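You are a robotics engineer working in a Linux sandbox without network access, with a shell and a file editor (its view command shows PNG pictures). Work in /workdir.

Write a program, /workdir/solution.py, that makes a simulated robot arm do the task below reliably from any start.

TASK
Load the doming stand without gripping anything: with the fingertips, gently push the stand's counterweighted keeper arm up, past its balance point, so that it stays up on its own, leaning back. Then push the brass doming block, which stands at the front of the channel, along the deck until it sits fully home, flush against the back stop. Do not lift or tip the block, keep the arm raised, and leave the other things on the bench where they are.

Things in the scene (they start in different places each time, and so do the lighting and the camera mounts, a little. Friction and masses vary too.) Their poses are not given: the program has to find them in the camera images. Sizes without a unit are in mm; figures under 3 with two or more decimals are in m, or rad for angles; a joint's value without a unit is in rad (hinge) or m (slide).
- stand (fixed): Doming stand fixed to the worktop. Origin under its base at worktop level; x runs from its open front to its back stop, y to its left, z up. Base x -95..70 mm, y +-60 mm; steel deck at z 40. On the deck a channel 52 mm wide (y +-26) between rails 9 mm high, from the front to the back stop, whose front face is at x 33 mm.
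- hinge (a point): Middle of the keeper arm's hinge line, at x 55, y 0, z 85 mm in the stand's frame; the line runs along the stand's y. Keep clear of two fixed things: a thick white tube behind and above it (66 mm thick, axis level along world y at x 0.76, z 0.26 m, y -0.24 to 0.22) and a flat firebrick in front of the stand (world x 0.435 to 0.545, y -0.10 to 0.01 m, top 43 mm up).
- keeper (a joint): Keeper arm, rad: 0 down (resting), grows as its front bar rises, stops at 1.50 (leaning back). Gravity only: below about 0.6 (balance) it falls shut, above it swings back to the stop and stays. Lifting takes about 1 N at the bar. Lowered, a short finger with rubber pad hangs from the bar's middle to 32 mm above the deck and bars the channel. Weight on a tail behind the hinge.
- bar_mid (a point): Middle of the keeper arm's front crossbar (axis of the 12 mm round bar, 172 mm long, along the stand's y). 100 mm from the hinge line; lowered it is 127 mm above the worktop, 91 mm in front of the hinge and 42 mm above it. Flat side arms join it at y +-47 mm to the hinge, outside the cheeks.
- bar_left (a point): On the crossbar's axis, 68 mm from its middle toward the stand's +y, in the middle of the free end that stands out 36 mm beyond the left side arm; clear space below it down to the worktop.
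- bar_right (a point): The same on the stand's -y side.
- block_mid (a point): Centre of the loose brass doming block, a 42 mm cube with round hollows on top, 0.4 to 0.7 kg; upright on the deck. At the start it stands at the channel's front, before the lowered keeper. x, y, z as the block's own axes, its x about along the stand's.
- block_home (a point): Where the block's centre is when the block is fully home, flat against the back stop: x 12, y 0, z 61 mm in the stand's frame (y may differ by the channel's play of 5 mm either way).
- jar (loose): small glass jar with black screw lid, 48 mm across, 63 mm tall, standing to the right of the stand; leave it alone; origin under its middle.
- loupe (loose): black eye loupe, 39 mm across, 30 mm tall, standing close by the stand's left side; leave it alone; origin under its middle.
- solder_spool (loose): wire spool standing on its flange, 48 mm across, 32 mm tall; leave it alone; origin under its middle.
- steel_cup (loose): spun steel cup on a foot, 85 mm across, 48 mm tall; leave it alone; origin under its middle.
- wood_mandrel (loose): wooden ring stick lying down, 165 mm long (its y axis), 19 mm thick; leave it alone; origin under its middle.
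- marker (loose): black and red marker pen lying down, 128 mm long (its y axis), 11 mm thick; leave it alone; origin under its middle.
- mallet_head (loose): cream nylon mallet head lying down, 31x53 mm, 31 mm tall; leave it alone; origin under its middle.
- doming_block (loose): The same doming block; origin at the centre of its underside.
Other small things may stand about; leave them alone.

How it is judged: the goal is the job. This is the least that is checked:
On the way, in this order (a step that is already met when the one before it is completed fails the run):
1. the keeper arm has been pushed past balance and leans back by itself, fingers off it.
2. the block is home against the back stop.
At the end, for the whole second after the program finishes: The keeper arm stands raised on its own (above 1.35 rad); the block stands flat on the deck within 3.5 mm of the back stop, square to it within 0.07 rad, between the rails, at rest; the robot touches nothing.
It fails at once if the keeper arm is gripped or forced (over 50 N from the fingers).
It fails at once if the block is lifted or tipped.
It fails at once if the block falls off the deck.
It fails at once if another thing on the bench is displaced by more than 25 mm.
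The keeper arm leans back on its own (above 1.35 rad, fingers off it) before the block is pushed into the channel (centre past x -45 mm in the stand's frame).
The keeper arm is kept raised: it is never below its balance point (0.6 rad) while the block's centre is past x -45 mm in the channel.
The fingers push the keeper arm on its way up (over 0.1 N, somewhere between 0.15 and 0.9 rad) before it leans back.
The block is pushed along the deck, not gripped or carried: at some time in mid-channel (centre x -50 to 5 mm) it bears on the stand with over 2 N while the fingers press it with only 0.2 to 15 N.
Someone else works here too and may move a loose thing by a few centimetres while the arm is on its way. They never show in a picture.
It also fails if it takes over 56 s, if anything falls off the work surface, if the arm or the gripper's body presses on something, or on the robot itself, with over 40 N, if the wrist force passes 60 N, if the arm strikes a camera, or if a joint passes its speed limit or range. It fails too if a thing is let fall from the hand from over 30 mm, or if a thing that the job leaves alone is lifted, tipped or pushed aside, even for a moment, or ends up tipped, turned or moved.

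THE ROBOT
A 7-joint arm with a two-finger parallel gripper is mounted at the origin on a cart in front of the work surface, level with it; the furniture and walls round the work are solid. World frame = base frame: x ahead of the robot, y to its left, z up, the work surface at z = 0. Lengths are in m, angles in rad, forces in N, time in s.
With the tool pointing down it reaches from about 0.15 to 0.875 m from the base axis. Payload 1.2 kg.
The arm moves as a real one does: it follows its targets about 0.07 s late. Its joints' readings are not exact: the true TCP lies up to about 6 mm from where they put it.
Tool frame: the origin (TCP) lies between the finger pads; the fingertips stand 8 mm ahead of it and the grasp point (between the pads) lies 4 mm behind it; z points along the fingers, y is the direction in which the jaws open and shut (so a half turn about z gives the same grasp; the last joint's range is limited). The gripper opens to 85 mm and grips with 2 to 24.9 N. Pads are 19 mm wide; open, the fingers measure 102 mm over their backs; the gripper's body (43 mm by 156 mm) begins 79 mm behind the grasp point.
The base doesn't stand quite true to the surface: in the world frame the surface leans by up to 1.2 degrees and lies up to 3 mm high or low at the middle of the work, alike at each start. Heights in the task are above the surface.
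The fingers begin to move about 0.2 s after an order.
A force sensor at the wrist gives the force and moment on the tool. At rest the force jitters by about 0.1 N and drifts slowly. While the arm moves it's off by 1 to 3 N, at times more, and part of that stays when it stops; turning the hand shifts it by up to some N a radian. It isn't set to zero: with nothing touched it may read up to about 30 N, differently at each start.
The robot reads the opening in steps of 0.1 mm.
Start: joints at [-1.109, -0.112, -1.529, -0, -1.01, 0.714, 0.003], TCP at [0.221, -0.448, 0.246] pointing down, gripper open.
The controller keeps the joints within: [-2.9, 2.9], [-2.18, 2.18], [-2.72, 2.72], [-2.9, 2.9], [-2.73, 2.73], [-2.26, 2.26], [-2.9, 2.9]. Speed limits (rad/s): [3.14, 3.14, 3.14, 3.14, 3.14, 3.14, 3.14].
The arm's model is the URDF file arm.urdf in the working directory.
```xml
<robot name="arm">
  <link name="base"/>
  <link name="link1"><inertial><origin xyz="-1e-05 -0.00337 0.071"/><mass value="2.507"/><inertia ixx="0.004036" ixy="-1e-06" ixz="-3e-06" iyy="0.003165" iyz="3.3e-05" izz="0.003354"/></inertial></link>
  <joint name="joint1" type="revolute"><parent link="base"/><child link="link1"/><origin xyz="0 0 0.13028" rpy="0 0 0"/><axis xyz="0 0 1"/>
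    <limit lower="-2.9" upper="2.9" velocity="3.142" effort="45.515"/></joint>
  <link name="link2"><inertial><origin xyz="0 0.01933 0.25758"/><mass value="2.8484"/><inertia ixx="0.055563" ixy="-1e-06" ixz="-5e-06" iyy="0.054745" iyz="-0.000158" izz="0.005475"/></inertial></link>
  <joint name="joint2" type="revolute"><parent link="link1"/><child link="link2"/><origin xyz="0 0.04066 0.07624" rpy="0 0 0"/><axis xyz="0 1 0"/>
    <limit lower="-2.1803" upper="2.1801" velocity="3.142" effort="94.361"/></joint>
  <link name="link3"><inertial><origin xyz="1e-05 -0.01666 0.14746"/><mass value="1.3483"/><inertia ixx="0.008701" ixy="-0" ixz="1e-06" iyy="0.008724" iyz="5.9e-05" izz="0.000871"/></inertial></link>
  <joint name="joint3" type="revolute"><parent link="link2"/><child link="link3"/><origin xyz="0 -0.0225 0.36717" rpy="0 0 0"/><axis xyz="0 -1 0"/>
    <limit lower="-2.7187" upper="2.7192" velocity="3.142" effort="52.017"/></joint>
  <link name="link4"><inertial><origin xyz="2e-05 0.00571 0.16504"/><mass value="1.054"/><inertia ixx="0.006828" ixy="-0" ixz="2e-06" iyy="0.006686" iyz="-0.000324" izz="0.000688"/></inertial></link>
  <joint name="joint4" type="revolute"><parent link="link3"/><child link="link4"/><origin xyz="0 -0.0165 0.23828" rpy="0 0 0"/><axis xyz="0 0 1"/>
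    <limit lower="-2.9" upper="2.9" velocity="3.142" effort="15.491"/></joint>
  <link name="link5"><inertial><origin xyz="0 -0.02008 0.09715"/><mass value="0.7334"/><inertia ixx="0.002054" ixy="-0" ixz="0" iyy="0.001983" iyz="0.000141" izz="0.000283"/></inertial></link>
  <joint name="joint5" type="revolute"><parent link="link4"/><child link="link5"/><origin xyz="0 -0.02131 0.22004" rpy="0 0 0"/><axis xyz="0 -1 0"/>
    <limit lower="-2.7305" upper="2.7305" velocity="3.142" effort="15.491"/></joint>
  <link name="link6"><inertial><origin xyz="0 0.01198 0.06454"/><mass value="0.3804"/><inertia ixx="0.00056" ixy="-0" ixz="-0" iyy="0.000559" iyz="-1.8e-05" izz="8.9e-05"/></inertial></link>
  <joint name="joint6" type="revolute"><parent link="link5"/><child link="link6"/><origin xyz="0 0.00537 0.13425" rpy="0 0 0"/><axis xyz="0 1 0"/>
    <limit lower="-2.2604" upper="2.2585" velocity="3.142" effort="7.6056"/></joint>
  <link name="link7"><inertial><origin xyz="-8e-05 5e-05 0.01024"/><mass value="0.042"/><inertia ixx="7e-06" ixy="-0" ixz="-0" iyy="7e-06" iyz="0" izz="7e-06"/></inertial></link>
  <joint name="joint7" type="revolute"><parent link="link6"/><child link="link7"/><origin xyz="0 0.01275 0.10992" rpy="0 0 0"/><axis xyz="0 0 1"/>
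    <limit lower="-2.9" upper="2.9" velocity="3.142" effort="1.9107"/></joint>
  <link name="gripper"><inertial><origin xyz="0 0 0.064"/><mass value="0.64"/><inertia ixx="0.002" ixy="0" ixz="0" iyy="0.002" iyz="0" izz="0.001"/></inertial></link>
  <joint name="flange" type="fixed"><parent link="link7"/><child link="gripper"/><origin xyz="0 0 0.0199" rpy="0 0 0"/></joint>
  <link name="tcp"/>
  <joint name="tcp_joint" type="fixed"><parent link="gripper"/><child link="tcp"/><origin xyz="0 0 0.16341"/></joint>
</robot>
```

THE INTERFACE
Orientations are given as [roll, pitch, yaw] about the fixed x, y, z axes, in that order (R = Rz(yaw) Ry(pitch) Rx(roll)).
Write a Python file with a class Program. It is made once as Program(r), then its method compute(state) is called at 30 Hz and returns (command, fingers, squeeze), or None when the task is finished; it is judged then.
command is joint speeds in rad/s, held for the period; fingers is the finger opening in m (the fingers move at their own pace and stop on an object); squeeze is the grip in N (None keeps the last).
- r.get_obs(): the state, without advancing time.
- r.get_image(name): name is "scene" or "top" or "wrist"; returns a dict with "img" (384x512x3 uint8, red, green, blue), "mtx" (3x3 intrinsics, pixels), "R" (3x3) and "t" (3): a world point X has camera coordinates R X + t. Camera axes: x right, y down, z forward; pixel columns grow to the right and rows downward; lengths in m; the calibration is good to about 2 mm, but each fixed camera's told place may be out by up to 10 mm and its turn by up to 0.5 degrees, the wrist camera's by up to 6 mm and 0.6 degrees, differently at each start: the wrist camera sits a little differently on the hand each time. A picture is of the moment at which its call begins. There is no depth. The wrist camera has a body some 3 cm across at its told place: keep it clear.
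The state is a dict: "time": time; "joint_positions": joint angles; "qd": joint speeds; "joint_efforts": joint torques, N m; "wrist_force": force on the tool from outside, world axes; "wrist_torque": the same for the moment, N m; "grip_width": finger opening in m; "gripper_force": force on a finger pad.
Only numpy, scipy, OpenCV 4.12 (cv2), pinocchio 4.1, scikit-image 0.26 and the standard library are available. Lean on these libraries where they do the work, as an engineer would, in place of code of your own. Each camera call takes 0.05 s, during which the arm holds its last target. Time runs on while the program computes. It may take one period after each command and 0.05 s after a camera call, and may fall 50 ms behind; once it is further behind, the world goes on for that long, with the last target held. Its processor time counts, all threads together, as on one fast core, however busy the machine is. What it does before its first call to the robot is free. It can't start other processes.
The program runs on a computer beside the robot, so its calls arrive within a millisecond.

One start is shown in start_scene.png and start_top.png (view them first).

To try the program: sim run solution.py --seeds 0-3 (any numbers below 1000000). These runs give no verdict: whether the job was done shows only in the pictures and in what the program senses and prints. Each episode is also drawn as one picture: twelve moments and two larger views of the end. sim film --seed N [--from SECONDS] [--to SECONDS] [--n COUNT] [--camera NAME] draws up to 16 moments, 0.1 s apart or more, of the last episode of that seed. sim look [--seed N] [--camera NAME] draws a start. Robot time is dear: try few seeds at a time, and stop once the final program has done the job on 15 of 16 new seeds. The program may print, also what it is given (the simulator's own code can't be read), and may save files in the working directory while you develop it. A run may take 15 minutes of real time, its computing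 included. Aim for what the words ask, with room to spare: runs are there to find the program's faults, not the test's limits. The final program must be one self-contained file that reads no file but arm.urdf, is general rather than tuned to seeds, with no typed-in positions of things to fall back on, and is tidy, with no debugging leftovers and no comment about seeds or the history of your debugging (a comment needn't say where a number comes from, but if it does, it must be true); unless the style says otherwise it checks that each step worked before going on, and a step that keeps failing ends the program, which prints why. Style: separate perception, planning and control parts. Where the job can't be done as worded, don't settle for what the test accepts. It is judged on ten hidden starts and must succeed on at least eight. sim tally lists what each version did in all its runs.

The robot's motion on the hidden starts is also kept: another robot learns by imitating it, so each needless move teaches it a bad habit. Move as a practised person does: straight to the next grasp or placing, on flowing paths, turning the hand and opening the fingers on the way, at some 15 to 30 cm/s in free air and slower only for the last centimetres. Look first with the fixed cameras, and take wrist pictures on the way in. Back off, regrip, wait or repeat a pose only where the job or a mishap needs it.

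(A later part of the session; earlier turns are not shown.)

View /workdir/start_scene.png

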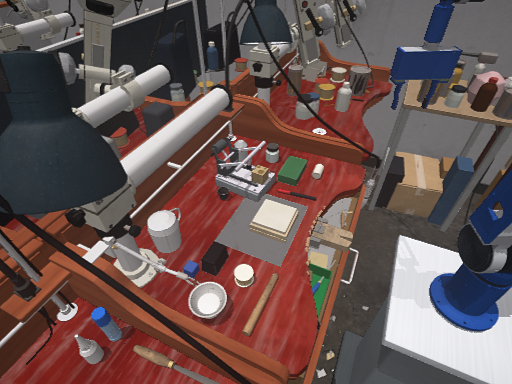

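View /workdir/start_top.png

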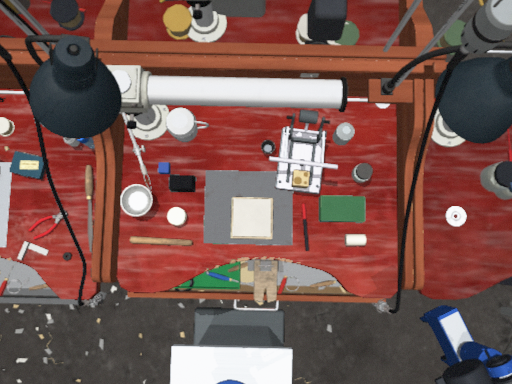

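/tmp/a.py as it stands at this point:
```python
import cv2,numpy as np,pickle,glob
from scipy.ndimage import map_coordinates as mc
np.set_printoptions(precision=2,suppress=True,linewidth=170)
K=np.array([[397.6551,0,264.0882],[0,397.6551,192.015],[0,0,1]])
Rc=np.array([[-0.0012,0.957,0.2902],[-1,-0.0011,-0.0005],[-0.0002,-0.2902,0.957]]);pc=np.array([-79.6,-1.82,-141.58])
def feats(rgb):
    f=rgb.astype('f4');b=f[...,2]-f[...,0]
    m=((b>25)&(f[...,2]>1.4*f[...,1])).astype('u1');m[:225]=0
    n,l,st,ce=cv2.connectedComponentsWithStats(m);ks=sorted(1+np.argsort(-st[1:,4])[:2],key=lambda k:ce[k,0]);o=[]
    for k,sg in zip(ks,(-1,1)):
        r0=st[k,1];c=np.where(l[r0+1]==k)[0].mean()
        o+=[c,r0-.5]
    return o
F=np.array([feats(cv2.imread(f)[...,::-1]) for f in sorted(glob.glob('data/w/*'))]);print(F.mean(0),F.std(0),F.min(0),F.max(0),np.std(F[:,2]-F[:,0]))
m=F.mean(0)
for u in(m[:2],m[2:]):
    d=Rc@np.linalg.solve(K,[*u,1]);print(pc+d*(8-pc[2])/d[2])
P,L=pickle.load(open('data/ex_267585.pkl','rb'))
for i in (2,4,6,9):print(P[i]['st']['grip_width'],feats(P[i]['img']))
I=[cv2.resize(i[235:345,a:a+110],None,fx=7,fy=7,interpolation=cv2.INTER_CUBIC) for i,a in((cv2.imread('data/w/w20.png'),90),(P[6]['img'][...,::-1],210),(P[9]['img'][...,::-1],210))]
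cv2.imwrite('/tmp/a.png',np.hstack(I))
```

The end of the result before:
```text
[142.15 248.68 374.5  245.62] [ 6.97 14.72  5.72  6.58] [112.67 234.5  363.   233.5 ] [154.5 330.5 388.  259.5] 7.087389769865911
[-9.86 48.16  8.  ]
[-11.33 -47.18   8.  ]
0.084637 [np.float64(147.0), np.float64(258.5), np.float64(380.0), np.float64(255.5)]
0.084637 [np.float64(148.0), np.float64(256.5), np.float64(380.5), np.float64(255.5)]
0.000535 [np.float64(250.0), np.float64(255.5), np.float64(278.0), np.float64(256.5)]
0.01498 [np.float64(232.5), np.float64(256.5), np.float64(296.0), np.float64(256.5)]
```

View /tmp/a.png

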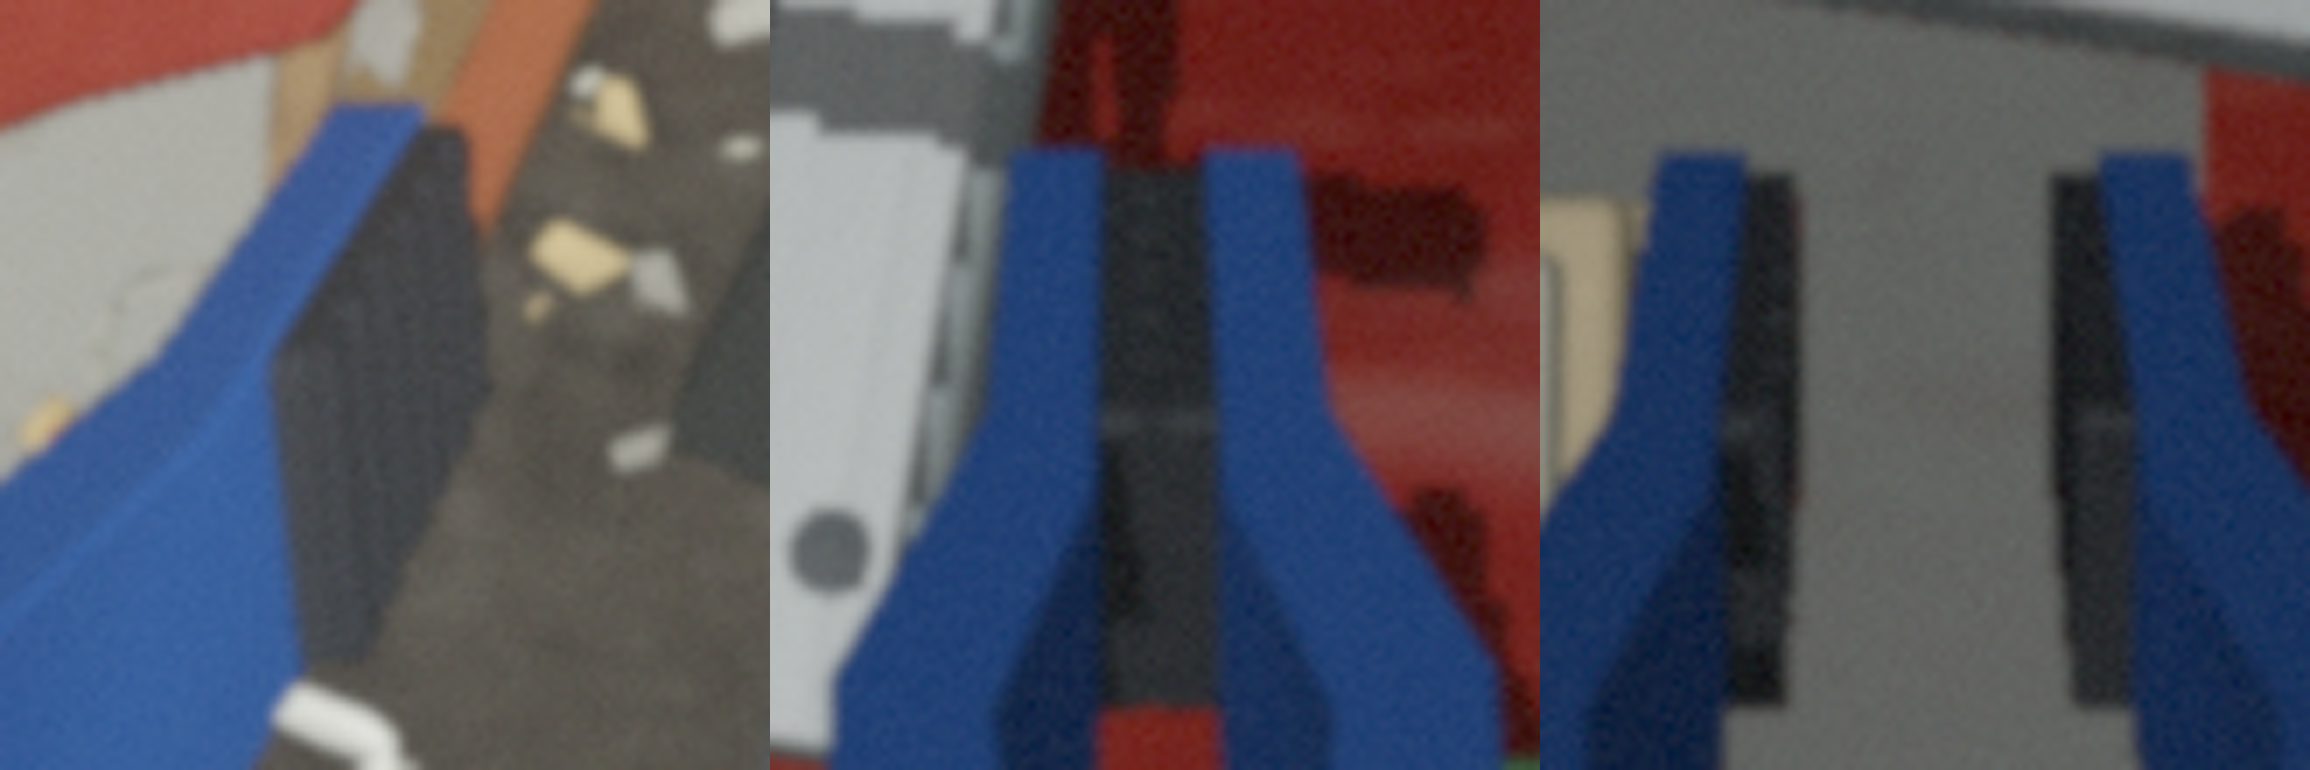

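```bash
cd /workdir; cat > dev/p1.py <<'E'
"""Load the doming stand: raise its keeper arm, then push the brass block home.

Three parts: perception fits outlines of the stand, the block and the fingers to
pictures; planning turns the poses found into timed tool paths; control follows
them and checks each step. Lengths are in m and angles in rad unless marked mm.
"""
import itertools
from collections import namedtuple

import cv2
import numpy as np
import pinocchio as pin
from scipy.interpolate import CubicSpline
from scipy.optimize import least_squares

cv2.setNumThreads(1)

MM = 1e-3
DT = 1 / 30
EX, EY, EZ = np.eye(3)

# The stand, in its own frame.
DECK_Z = 40 * MM
HINGE = np.array([55, 0, 85]) * MM
BAR_LOWERED = np.array([-91, 0, 42]) * MM     # from the hinge
WEIGHT_LOWERED = np.array([26, 0, 37]) * MM   # from the hinge
BAR_RADIUS = 6 * MM
BAR_HALF_LENGTH = 86 * MM
KEEPER_STOP = 1.5
KEEPER_RAISED = 1.35
BLOCK_SIZE = 42 * MM
BLOCK_FRONT_X = -65 * MM                      # its centre, at the channel's front
BLOCK_HOME_X = 12 * MM

# The fingertips, in the tool frame.
TIP_AHEAD = 8 * MM
TIP_HALF_WIDTH = 11 * MM


class Failure(Exception):
    """A step that cannot be completed; the message says why."""


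def keeper_point(lowered, angle):
    """Where a point of the keeper arm is in the stand's frame."""
    return HINGE + pin.exp3(angle * EY) @ lowered


def level_pose(position, yaw=0.0):
    return pin.SE3(pin.exp3(yaw * EZ), np.asarray(position, float))


def yaw_of(pose):
    return np.arctan2(pose.rotation[1, 0], pose.rotation[0, 0])


def transform(pose, points):
    return points @ pose.rotation.T + pose.translation


def unit(vectors):
    return vectors / np.linalg.norm(vectors, axis=-1, keepdims=True)


# ------------------------------------------------------------------ perception

# Colour channels, each higher inside the thing it is named for than around it.
UNRED, PALE, DARK, BRASS, BLUE = range(5)
CHANNEL_MIX = np.array([[-1, 1, 0], [0, .6, 0], [0, -.6, 0], [0, 1, -1], [0, -1, 1]], np.float32)

# A straight piece of outline from a to b; `inside` is a point on the thing's side of it.
Edge = namedtuple("Edge", "a b inside channel")
Fit = namedtuple("Fit", "pose support")


class View:
    """A picture and its camera; `camera` is the camera's pose in the world."""

    def __init__(self, shot, mount_error=None):
        self.rgb = cv2.GaussianBlur(shot["img"].astype(np.float32), (0, 0), 0.7)
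        self.channels = (CHANNEL_MIX @ self.rgb.reshape(-1, 3).T).reshape(-1, *self.rgb.shape[:2])
        self.mtx = np.asarray(shot["mtx"])
        self.camera = pin.SE3(np.asarray(shot["R"]), np.asarray(shot["t"])).inverse()
        if mount_error is not None:
            self.camera = self.camera * mount_error

    def eye(self, pose):
        """The camera's position in the frame `pose`."""
        return pose.actInv(self.camera.translation)

    def project(self, pose, points):
        rays = transform(self.camera.actInv(pose), points) @ self.mtx.T
        return rays[..., :2] / rays[..., 2:]

    def point_at_height(self, pixel, z):
        ray = self.camera.rotation @ np.linalg.solve(self.mtx, [*pixel, 1.0])
        return self.camera.translation + ray * (z - self.camera.translation[2]) / ray[2]

    def contains(self, pixels):
        return np.all((pixels > 1) & (pixels < np.array(self.rgb.shape[1::-1]) - 2), axis=-1)

    def read(self, channel, pixels):
        """Each row of `pixels` (n, m, 2), read in that row's own channel."""
        rgb = cv2.remap(self.rgb, pixels.astype(np.float32), None, cv2.INTER_LINEAR,
                        borderMode=cv2.BORDER_REPLICATE)
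        return np.einsum("nmc,nc->nm", rgb, CHANNEL_MIX[channel])


def box_outline(low, high, eye, channel):
    """The edges of a box that lie between a seen and an unseen face."""
    corners = np.array([low, high], float)
    seen = np.array([eye < corners[0], eye > corners[1]])
    edges = []
    for along, i, j in ((0, 1, 2), (1, 2, 0), (2, 0, 1)):
        for side_i, side_j in itertools.product((0, 1), repeat=2):
            if seen[side_i, i] != seen[side_j, j]:
                ends = corners.copy()
                ends[:, i], ends[:, j] = corners[side_i, i], corners[side_j, j]
                ends[:, along] += (2 * MM, -2 * MM)
                edges.append(Edge(*ends, corners.mean(axis=0), channel))
    return edges


def rod_outline(a, b, radius, eye, channel):
    """The two long sides of a round rod."""
    side = radius * unit(np.cross(b - a, eye - a))
    return [Edge(a + s * side, b + s * side, (a + b) / 2, channel) for s in (-1, 1)]


def rod_end(end, outward, radius, eye, channel):
    """The outermost part of the rim at a rod's end."""
    side = unit(np.cross(outward, eye - end))
    toward_eye = np.cross(side, outward)
    rim = end - np.sign((eye - end) @ outward) * 0.85 * radius * toward_eye
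    return [Edge(rim - 0.4 * radius * side, rim + 0.4 * radius * side, rim - radius * outward, channel)]


def stand_outline(eye):
    """The stand with its keeper arm lowered."""
    edges = box_outline(np.array([-95, -60, 0]) * MM, np.array([70, 60, 38]) * MM, eye, UNRED)
    edges = [e for e in edges if min(e.a[0], e.b[0]) < 0]
    for corners in ([(-95, -54, 40), (-95, 54, 40)], [(33, -22, 40), (33, 22, 40)]):
        edges.append(Edge(*np.array(corners) * MM, DECK_Z * EZ, PALE))
    bar, weight = keeper_point(BAR_LOWERED, 0.0), keeper_point(WEIGHT_LOWERED, 0.0)
    edges += rod_outline(weight - 18 * MM * EY, weight + 18 * MM * EY, 16 * MM, eye, UNRED)
    for side in (-1, 1):
        end = bar + side * BAR_HALF_LENGTH * EY
        edges += rod_outline(bar + side * 52 * MM * EY, end, BAR_RADIUS, eye, UNRED)
        edges += rod_end(end, side * EY, BAR_RADIUS, eye, UNRED)
        edges += rod_end(weight + side * 22 * MM * EY, side * EY, 16 * MM, eye, UNRED)
        rail = np.array([[-76, 30 * side - 4, 40], [33, 30 * side + 4, 49]]) * MM
        edges += [e for e in box_outline(*rail, eye, DARK) if min(e.a[0], e.b[0]) < 0]
    return edges


def block_outline(eye):
    """The block, whose frame is at the centre of its underside."""
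    half = BLOCK_SIZE / 2
    return box_outline((-half, -half, 0), (half, half, BLOCK_SIZE), eye, BRASS)


def finger_outline(opening):
    """The blue faces of the fingertips that the wrist camera sees, in the tool frame."""
    edges = []
    for side in (-1, 1):
        def point(out_mm, back_mm):
            return np.array([-TIP_HALF_WIDTH, side * (opening / 2 + out_mm * MM), TIP_AHEAD - back_mm * MM])
        for a, b in (((4, 0), (7.5, 0)), ((3, 2), (3, 18)), ((8.5, 2), (8.5, 18))):
            edges.append(Edge(point(*a), point(*b), point(5.75, 10), BLUE))
    return edges


class Outline:
    """Points along a thing's edges, to be matched with one view."""

    def __init__(self, edges, view, spacing):
        self.view = view
        a, b, inside, channel = (np.array(column) for column in zip(*edges))
        counts = np.maximum(np.linalg.norm(b - a, axis=1) / spacing, 5).astype(int)
        self.edge = np.repeat(np.arange(len(edges)), counts)
        share = np.concatenate([(np.arange(n) + 0.5) / n for n in counts])[:, None]
        self.points = a[self.edge] + share * (b - a)[self.edge]
        self.guides = np.array([a, b, inside])
        self.channel = channel[self.edge]

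    def in_picture(self, pose):
        """The points' pixels and the normals there, pointing into the thing."""
        a, b, inside = self.view.project(pose, self.guides)
        normal = unit((b - a)[:, ::-1] * (1, -1))
        normal *= np.sign(np.sum(normal * (inside - a), axis=1))[:, None]
        return self.view.project(pose, self.points), normal[self.edge]

    def best_shift(self, pose, reach, step):
        """The contrast across the outline at its best shift in the picture, and that shift."""
        pixels, normals = self.in_picture(pose)
        span = np.arange(-reach, reach + 1, step)
        planes = self.view.channels
        rows, cols = planes.shape[1:]
        sides = []
        for offset in (1.2 * step, -1.2 * step):
            u, v = np.rint(pixels + offset * normals).astype(int).T
            row_start = (self.channel[:, None] * rows + np.clip(v[:, None] + span, 0, rows - 1)) * cols
            sides.append(planes.take(row_start[:, :, None] + np.clip(u[:, None] + span, 0, cols - 1)[:, None]))
        contrast = np.clip(sides[0] - sides[1], -30, 30).mean(axis=0)
        row, col = np.unravel_index(contrast.argmax(), contrast.shape)
        return contrast[row, col], np.array([span[col], span[row]])

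    def match(self, pose, reach):
        """The points with a colour step within `reach` pixels: (points, pixels, normals, share)."""
        pixels, normals = self.in_picture(pose)
        offsets = np.arange(-reach - 1, reach + 1.1, 0.5)
        lines = pixels[:, None] + offsets[:, None] * normals[:, None]
        slope = np.gradient(self.view.read(self.channel, lines), 0.5, axis=1)
        peak = np.argmax(slope * np.exp(-0.5 * (offsets / reach) ** 2), axis=1)
        near = np.abs(offsets - offsets[peak, None]) <= 1.5
        mass = np.where(near, np.maximum(slope, 0) ** 2, 0) + 1e-9
        found = pixels + (mass @ offsets / mass.sum(axis=1))[:, None] * normals
        under_finger = self.view.read(np.full_like(self.channel, BLUE), lines).max(axis=1) > 22
        visible = self.view.contains(lines).all(axis=1) & (~under_finger | (self.channel == BLUE))
        good = visible & (slope[np.arange(len(peak)), peak] > 4) & (np.abs(offsets[peak]) < reach)
        return self.points[good], found[good], normals[good], max(visible.sum(), len(visible) / 3)


def fit_pose(outlines, start, prior, sigma, reaches):
    """Fit a pose to one or more views, held to `prior` by the six spreads `sigma`.

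    The fit's support is the share of the outline in view that lies on an edge.
    """
    sigma = np.asarray(sigma)

    def pose_of(x):
        return prior * pin.SE3(pin.exp3(x[3:] * sigma[3:]), x[:3] * sigma[:3])

    def misses(x):
        pose = pose_of(x)
        return np.concatenate([np.sum((outline.view.project(pose, points) - pixels) * normals, axis=1)
                               for outline, (points, pixels, normals, _) in zip(outlines, matches)])

    def residuals(x):
        return np.r_[weights * misses(x), x]

    offset = prior.actInv(start)
    x = np.r_[offset.translation, pin.log3(offset.rotation)] / sigma
    for reach in reaches:
        matches = [outline.match(pose_of(x), reach) for outline in outlines]
        for _ in range(2):
            weights = 0.7 / np.hypot(1, misses(x) / (0.3 * reach))
            x = least_squares(residuals, x, method="lm", ftol=1e-3).x
    return Fit(pose_of(x), np.sum(np.abs(misses(x)) < 1.5) / sum(m[3] for m in matches))


def search_pose(outline, guess, yaws, reach, step):
    """The best of the level poses near `guess`, by contrast across the outline."""
    anchor = outline.points.mean(axis=0)
    poses = [guess * level_pose(anchor, yaw) * level_pose(-anchor) for yaw in yaws]
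    results = [outline.best_shift(pose, reach, step) for pose in poses]
    best = int(np.argmax([contrast for contrast, _ in results]))
    (contrast, shift), pose = results[best], poses[best]
    before = pose.act(anchor)
    after = outline.view.point_at_height(outline.view.project(pose, anchor) + shift, before[2])
    return contrast, level_pose(after - before) * pose


def brass_spots(view):
    """Middles of the brass-coloured patches of about the block's size, at the height of its top."""
    hsv = cv2.cvtColor(view.rgb.astype(np.uint8), cv2.COLOR_RGB2HSV)
    mask = cv2.morphologyEx(cv2.inRange(hsv, (16, 50, 50), (34, 220, 255)), cv2.MORPH_OPEN, np.ones((5, 5)))
    _, _, stats, centres = cv2.connectedComponentsWithStats(mask)
    top = DECK_Z + BLOCK_SIZE
    side = view.mtx[0, 0] * BLOCK_SIZE / (view.camera.translation[2] - top)
    return [view.point_at_height(centre, top) for stat, centre in zip(stats[1:], centres[1:])
            if 0.3 < stat[cv2.CC_STAT_AREA] / side ** 2 < 2.2 and stat[2:4].max() < 2 * side]


def find_stand(view):
    """The stand's rough pose from the top camera, searched for behind each brass patch."""
    found = []
    for spot in brass_spots(view):
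        guess = level_pose((spot[0] - BLOCK_FRONT_X, spot[1], 0))
        outline = Outline(stand_outline(view.eye(guess)), view, 8 * MM)
        found.append(search_pose(outline, guess, np.arange(-0.4, 0.41, 0.05), 14, 1))
    contrast, pose = max(found, key=lambda f: f[0], default=(0, None))
    if contrast < 8:
        raise Failure("the stand with its block is not to be seen from above")
    return pose


def refine_stand(views, guess, searched):
    """The stand's pose from wrist views; unless `searched`, `guess` may be 3 cm out."""
    outlines = [Outline(stand_outline(view.eye(guess)), view, 4 * MM) for view in views]
    if not searched:
        coarse = Outline(stand_outline(views[-1].eye(guess)), views[-1], 8 * MM)
        _, guess = search_pose(coarse, guess, (-0.04, 0, 0.04), 45, 3)
    prior = level_pose(guess.translation * (1, 1, 0), yaw_of(guess))
    return fit_pose(outlines, guess, prior, (0.02, 0.02, 0.005, 0.012, 0.012, 0.05), (7, 4, 3))


def find_block(view, stand, near_x):
    """The block's pose in the stand's frame, looked for on the deck around `near_x`."""
    guess = stand * level_pose((near_x, 0, DECK_Z))
    outline = Outline(block_outline(view.eye(guess)), view, 3 * MM)
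    _, guess = search_pose(outline, guess, (-0.2, -0.1, 0, 0.1, 0.2), 54, 3)
    outline = Outline(block_outline(view.eye(guess)), view, 2 * MM)
    on_deck = stand.actInv(guess)
    prior = stand * level_pose((*on_deck.translation[:2], DECK_Z), yaw_of(on_deck))
    fit = fit_pose([outline], guess, prior, (0.02, 0.02, 0.0003, 0.002, 0.002, 0.2), (7, 4, 3))
    return Fit(stand.actInv(fit.pose), fit.support)


def find_mount_error(view, tool, opening):
    """The wrist camera's true pose relative to its told one, from where it sees the fingertips."""
    told = view.camera
    to_camera = told.actInv(tool)
    edges = [Edge(*transform(to_camera, np.array(e[:3])), e.channel) for e in finger_outline(opening)]
    outline = Outline(edges, view, 2 * MM)
    _, shift = outline.best_shift(told, 26, 2)
    depth = outline.points[:, 2].mean()
    guess = told * level_pose((*(shift * depth / view.mtx[0, 0]), 0))
    fit = fit_pose([outline], guess, told, (0.004, 0.004, 0.004, 0.004, 0.004, 0.006), (8, 4, 3))
    if fit.support < 0.6:
        raise Failure("the wrist camera does not see the fingertips")
    return fit.pose.actInv(told)


E
cat > dev/t1.py <<'E'
import sys,pickle,glob,time
exec(open('dev/p1.py').read())
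np.set_printoptions(precision=1,suppress=True,linewidth=170)
m=pin.buildModelFromUrdf('arm.urdf');dd=m.createData();f=m.getFrameId('tcp')
def fk(q): pin.framesForwardKinematics(m,dd,q);return dd.oMf[f].copy()
def ps(T): return np.r_[T.translation,pin.rpy.matrixToRpy(T.rotation)]*1e3
def draw(c,items,k=2):
    im=cv2.resize(c['img'][...,::-1],None,fx=k,fy=k,interpolation=cv2.INTER_CUBIC)
    for o,p in items:
        for u in o.in_picture(p)[0]: cv2.circle(im,tuple(np.rint((u+.5)*k-.5).astype(int).tolist()),1,(0,255,0),-1)
    return im
if __name__=='__main__':
    P,L=pickle.load(open('data/ex_267585.pkl','rb'))
    t=time.time();S=find_stand(View(P[0]));print(ps(S),time.time()-t,len(brass_spots(View(P[0]))))
    for i in(2,3,4,5,6,9,10,11):
        t=time.time();M=find_mount_error(View(P[i]),fk(P[i]['st']['joint_positions']),P[i]['st']['grip_width']);print('mount',ps(M),time.time()-t)
    M=find_mount_error(View(P[2]),fk(P[2]['st']['joint_positions']),P[2]['st']['grip_width'])
    out=[]
    for i in(3,4,5,6,8,9,10,11):
        t=time.time();v=View(P[i],M);F=refine_stand([v],S,False);t1=time.time();B=find_block(v,F.pose,BLOCK_FRONT_X);print(i,ps(F.pose),round(F.support,2),ps(B.pose),round(B.support,2),t1-t,time.time()-t1)
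        if i in(3,6,9,10):out.append(draw(P[i],[(Outline(stand_outline(v.eye(F.pose)),v,.004),F.pose),(Outline(block_outline(v.eye(F.pose*B.pose)),v,.003),F.pose*B.pose)]))
    cv2.imwrite('/tmp/a.png',np.vstack([np.hstack(out[:2]),np.hstack(out[2:])]))
E
python3 dev/t1.py
```

View /tmp/a.png

```text
[ 662.  -131.5   -0.     0.     0.  -200. ] 0.08646607398986816 5
mount [-1.9 -4.5 -2.6  0.6  0.3  7.2] 0.013133525848388672
mount [-1.8 -4.3 -2.3  0.6  0.1  8.2] 0.012521743774414062
mount [-1.9 -4.2 -2.8  0.4  0.3  7. ] 0.011740684509277344
mount [-1.9 -4.2 -2.8  0.5  0.1  5.4] 0.012478113174438477
mount [-2.1 -4.3 -4.1  0.5 -0.3  0.4] 0.011583805084228516
mount [-2.1 -4.7 -3.9  0.6 -0.1  0.6] 0.012073040008544922
mount [-1.8 -4.2 -2.5  0.6  0.2  7.9] 0.011751890182495117
mount [-1.9 -4.5 -2.2  0.7  0.2  5.5] 0.01264643669128418
3 [ 660.6 -124.9   -2.    10.3   -7.3 -193.6] 0.33 [-66.8   2.3  39.8   0.1  -0.4  -7.2] 0.7 0.02028656005859375 0.01297450065612793
4 [ 656.4 -126.1    0.9    0.5    0.7 -166.3] 0.46 [ -65.3    5.    39.9    0.    -0.  -101.6] 0.62 0.020410537719726562 0.012894630432128906
5 [ 656.8 -126.2    0.4    1.3    1.6 -164.8] 0.45 [-65.2   4.7  39.8   0.   -0.4 -45.3] 0.56 0.019644737243652344 0.012410640716552734
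6 [ 656.3 -126.9    0.1   -0.5    0.2 -166.3] 0.4 [-64.7   4.9  39.8  -0.   -0.5 -25.7] 0.61 0.0166778564453125 0.01203155517578125
8 [ 656.6 -126.1   -1.2    6.9    1.6 -163.4] 0.39 [-64.5   4.2  39.8  -0.1  -0.8  -1.5] 0.54 0.02151346206665039 0.011472702026367188
9 [ 656.1 -127.5   -1.9   -1.5    5.7 -188.1] 0.41 [-65.   0.  40.  -0.  -0.  -0.] 0.4 0.0172121524810791 0.009153366088867188
10 [ 655.1 -125.    -1.6    8.9    4.2 -163.1] 0.52 [-62.6   2.3  39.8   0.1   0.   38. ] 0.81 0.021686077117919922 0.010968685150146484
11 [ 655.7 -125.4   -0.4    6.1    5.6 -165.3] 0.5 [-65.9   2.3  39.9   0.   -0.   37.7] 0.78 0.01899099349975586 0.01131892204284668
```

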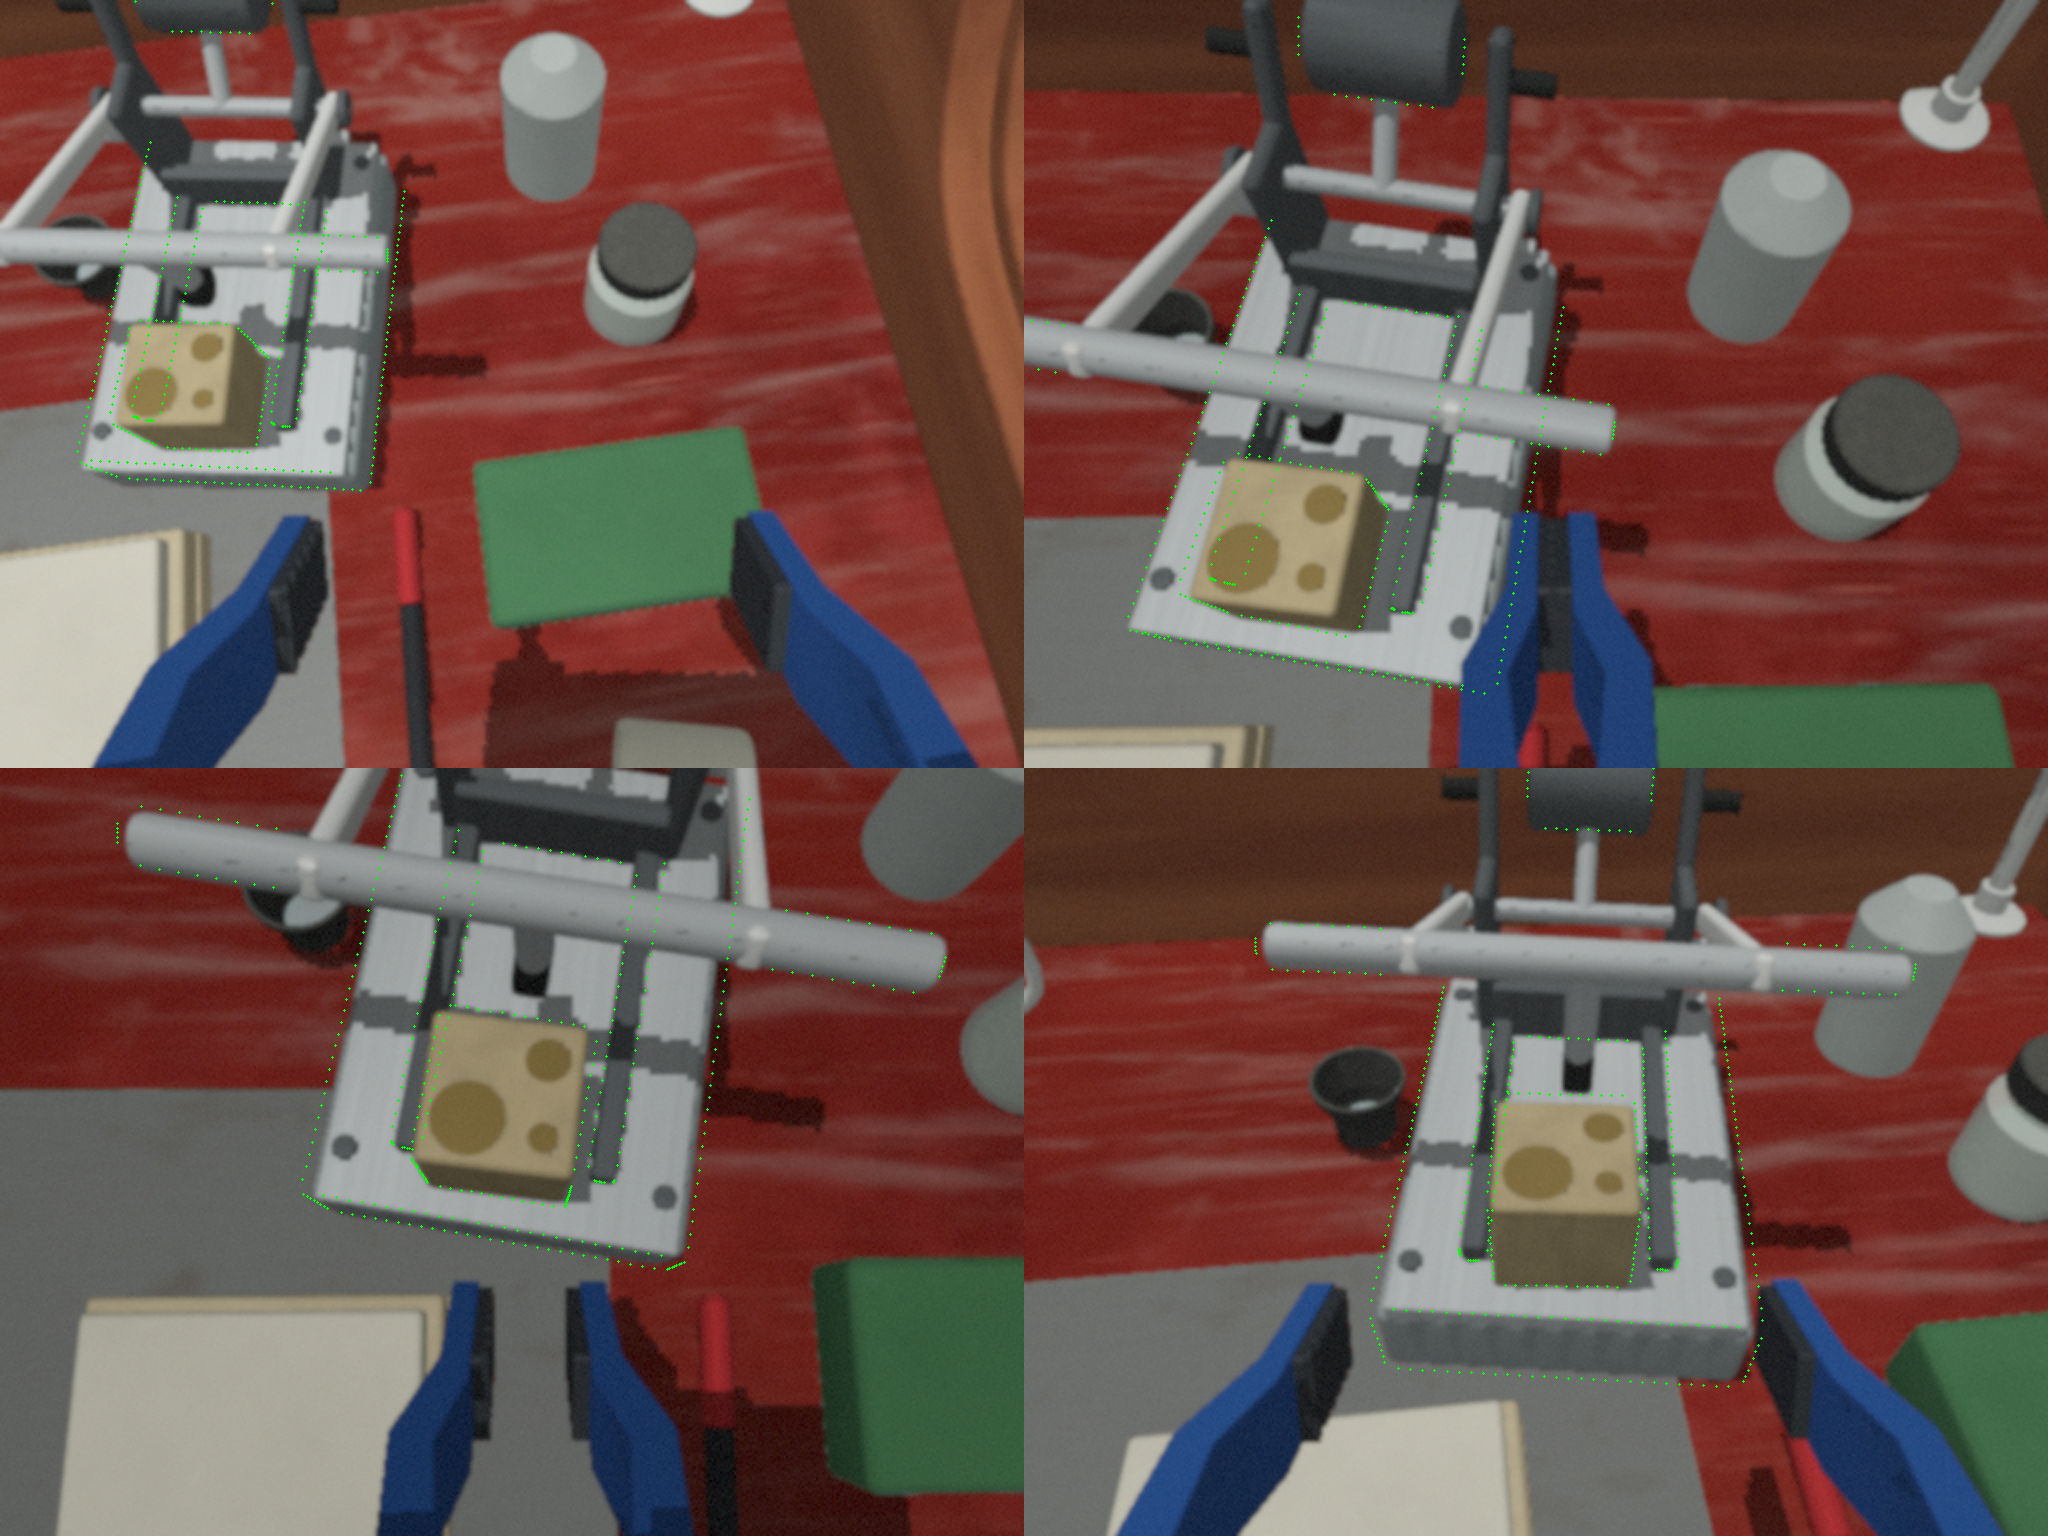

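```bash
cd /workdir; sed -i 's/method="lm", ftol=1e-3/ftol=1e-3, x_scale="jac", max_nfev=6/' dev/p1.py
python3 - <<'E'
s=open('dev/p1.py').read()
s=s.replace('''            x = least_squares(residuals, x, ftol=1e-3, x_scale="jac", max_nfev=6).x
''','''            x -= np.linalg.lstsq(approx_fprime(x, residuals, 1e-4), residuals(x))[0]
''').replace('import least_squares','import approx_fprime')
open('dev/p1.py','w').write(s)
E
cat > dev/t2.py <<'E'
__name__='x';exec(open('dev/t1.py').read())
from scipy.optimize import least_squares
P,L=pickle.load(open('data/ex_267585.pkl','rb'))
M=find_mount_error(View(P[2]),fk(P[2]['st']['joint_positions']),P[2]['st']['grip_width'])
D0=dict(bx=-94,by=57,bz=39,bz0=0,by0=57,dx=-94,sx=33,wx=26,wz=37,wr=16,wl=21,br=6,bl=86,rx=-76,ri=26,ro=33,rz=49,blk=42,blkh=42)
SG=dict.fromkeys(D0,3.);SG.update(sx=.3,bl=.2,rz=.3,ri=.5,br=.5,bz0=.1)
def so(eye,d):
    edges = box_outline(np.array([d['bx'], -d['by'], d['bz0']]) * MM, np.array([70, d['by'], d['bz']]) * MM, eye, UNRED)
    edges = [e for e in edges if min(e.a[0], e.b[0]) < 0 and abs(e.a[2]-e.b[2])<1e-6]
    for corners in ([(d['dx'], -50, 40), (d['dx'], 50, 40)], [(d['sx'], -22, 40), (d['sx'], 22, 40)]):
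        edges.append(Edge(*np.array(corners) * MM, DECK_Z * EZ, PALE))
    bar, weight = keeper_point(BAR_LOWERED, 0.0), keeper_point(np.array([d['wx'],0,d['wz']])*MM, 0.0)
    edges += rod_outline(weight - 18 * MM * EY, weight + 18 * MM * EY, d['wr'] * MM, eye, UNRED)
    for side in (-1, 1):
        end = bar + side * d['bl']*MM * EY
        edges += rod_outline(bar + side * 52 * MM * EY, end, d['br']*MM, eye, UNRED)
        edges += rod_end(end, side * EY, d['br']*MM, eye, UNRED)
        edges += rod_end(weight + side * d['wl'] * MM * EY, side * EY, d['wr'] * MM, eye, UNRED)
        y=sorted([side*d['ri'],side*d['ro']]);rail = np.array([[d['rx'], y[0], 40], [33, y[1], d['rz']]]) * MM
        edges += [e for e in box_outline(*rail, eye, DARK) if min(e.a[0], e.b[0]) < 0 and abs(e.a[2]-e.b[2])<1e-6]
    return edges
def pts(E,n=14):
    a,b=np.array([e.a for e in E]),np.array([e.b for e in E]);return (a[:,None]+((np.arange(n)+.5)/n)[:,None]*(b-a)[:,None]).reshape(-1,3)
ids=(3,4,5,6,8,9,10,11);Vs=[View(P[i],M) for i in ids]
S0=level_pose((.656,-.126,0),-.165);ks=list(D0)
z=np.r_[[D0[k] for k in ks],np.zeros(6*len(ids))]
def un(z): return dict(zip(ks,z)),[S0*pin.SE3(pin.exp3(x[3:]*1e-3),x[:3]*1e-3) for x in z[len(ks):].reshape(-1,6)]
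for reach in(7,5,3,3):
    d,T=un(z);Ms=[]
    for v,t in zip(Vs,T):
        E=so(v.eye(S0),d);o=Outline(E,v,1);o.points=pts(E);o.edge=np.repeat(np.arange(len(E)),14);o.channel=np.array([e.channel for e in E])[o.edge]
        p,f_,n,_=o.match(t,reach);idx=[np.argmin(np.abs(o.points-q).sum(1)) for q in p];Ms.append((idx,f_,n))
    def res(z):
        d,T=un(z);r=[np.sum((v.project(t,pts(so(v.eye(S0),d))[i])-f_)*n,1) for v,t,(i,f_,n) in zip(Vs,T,Ms)]
        X=z[len(ks):].reshape(-1,6)
        return np.concatenate(r+[[(d[k]-D0[k])/SG[k] for k in ks],((X-X.mean(0))/[1,1,1,3,3,3]).ravel()])
    s=least_squares(res,z,loss='cauchy',f_scale=.7,max_nfev=12);z=s.x
d,T=un(z);print({k:round(float(v),1) for k,v in d.items()},np.median(abs(s.fun)))
for t in T:print(ps(t))
out=[draw(P[i],[(Outline(so(v.eye(t),d),v,.004),t)]) for i,v,t in zip(ids,Vs,T) if i in(3,6,9,10)]
cv2.imwrite('/tmp/a.png',np.vstack([np.hstack(out[:2]),np.hstack(out[2:])]))
E
python3 dev/t1.py; python3 dev/t2.py
```

View /tmp/a.png

```text
[ 662.  -131.5   -0.     0.     0.  -200. ] 0.07886934280395508 5
mount [-1.9 -4.5 -2.6  0.6  0.3  7.1] 0.009623289108276367
mount [-1.8 -4.3 -2.3  0.6  0.1  8.2] 0.009575605392456055
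mount [-1.9 -4.2 -2.8  0.4  0.3  7. ] 0.008909225463867188
mount [-1.9 -4.2 -2.7  0.5  0.1  5.5] 0.00925135612487793
mount [-2.1 -4.3 -4.1  0.5 -0.3  0.4] 0.009130001068115234
mount [-2.1 -4.7 -3.9  0.6 -0.1  0.6] 0.008659839630126953
mount [-1.8 -4.2 -2.5  0.6  0.2  7.8] 0.008892297744750977
mount [-1.9 -4.5 -2.2  0.7  0.2  5.5] 0.008928298950195312
3 [ 659.4 -122.4   -4.1   25.   -16.  -169.1] 0.51 [-63.7   3.6  39.8   0.3  -0.4   6.1] 0.88 0.017076969146728516 0.007594585418701172
4 [ 656.9 -123.9    0.6   19.6   -0.1 -169.6] 0.53 [-65.1   3.2  39.9   0.1  -0.1 -57.5] 0.61 0.01605224609375 0.007463216781616211
5 [ 657.2 -124.1   -0.1   20.2    1.1 -168.3] 0.54 [-64.9   2.8  39.8   0.2  -0.4 -25.8] 0.52 0.013988018035888672 0.00743865966796875
6 [ 656.9 -124.9   -0.5   17.5    4.4 -167.1] 0.5 [-65.1   3.2  39.8   0.2  -0.6 -20.3] 0.54 0.012887239456176758 0.0075457096099853516
8 [ 656.7 -124.9   -1.7   19.2    7.6 -166.5] 0.54 [-64.5   2.8  39.7   0.5  -0.5  -1.1] 0.53 0.014946460723876953 0.007427215576171875
9 [ 656.4 -126.5   -4.    13.     9.7 -171.9] 0.55 [-64.    2.3  39.7  -0.1  -0.1  33.4] 0.81 0.012665033340454102 0.0066852569580078125
10 [ 657.1 -124.3   -4.1   24.1    4.2 -163.4] 0.56 [-63.2   2.6  39.8  -0.   -0.   52.6] 0.82 0.014066457748413086 0.00682377815246582
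11 [ 656.2 -124.7    0.7   18.8    4.1 -167.9] 0.55 [-66.3   2.3  39.9  -0.   -0.1  42.9] 0.77 0.01428842544555664 0.007402658462524414
{'bx': -96.2, 'by': 59.3, 'bz': 34.7, 'bz0': 0.0, 'by0': 57.0, 'dx': -96.5, 'sx': 32.2, 'wx': 28.4, 'wz': 34.9, 'wr': 16.3, 'wl': 22.6, 'br': 6.2, 'bl': 85.9, 'rx': -77.9, 'ri': 26.1, 'ro': 33.8, 'rz': 48.8, 'blk': 42.0, 'blkh': 42.0} 0.1511659917589043
[ 659.1 -123.7   -0.5   24.1   -5.2 -163.6]
[ 658.6 -123.4   -0.8   22.3   -5.7 -163.1]
[ 658.7 -123.7   -0.9   22.3   -6.  -163.4]
[ 658.5 -124.4   -1.    22.1   -5.6 -163.4]
[ 658.5 -125.3   -2.    20.1   -4.3 -166.1]
[ 658.2 -126.1   -3.5   21.9   -3.3 -166.6]
[ 658.7 -124.2   -3.5   25.8   -3.5 -158.7]
[ 657.4 -124.9   -2.2   20.4   -5.5 -167.3]
```

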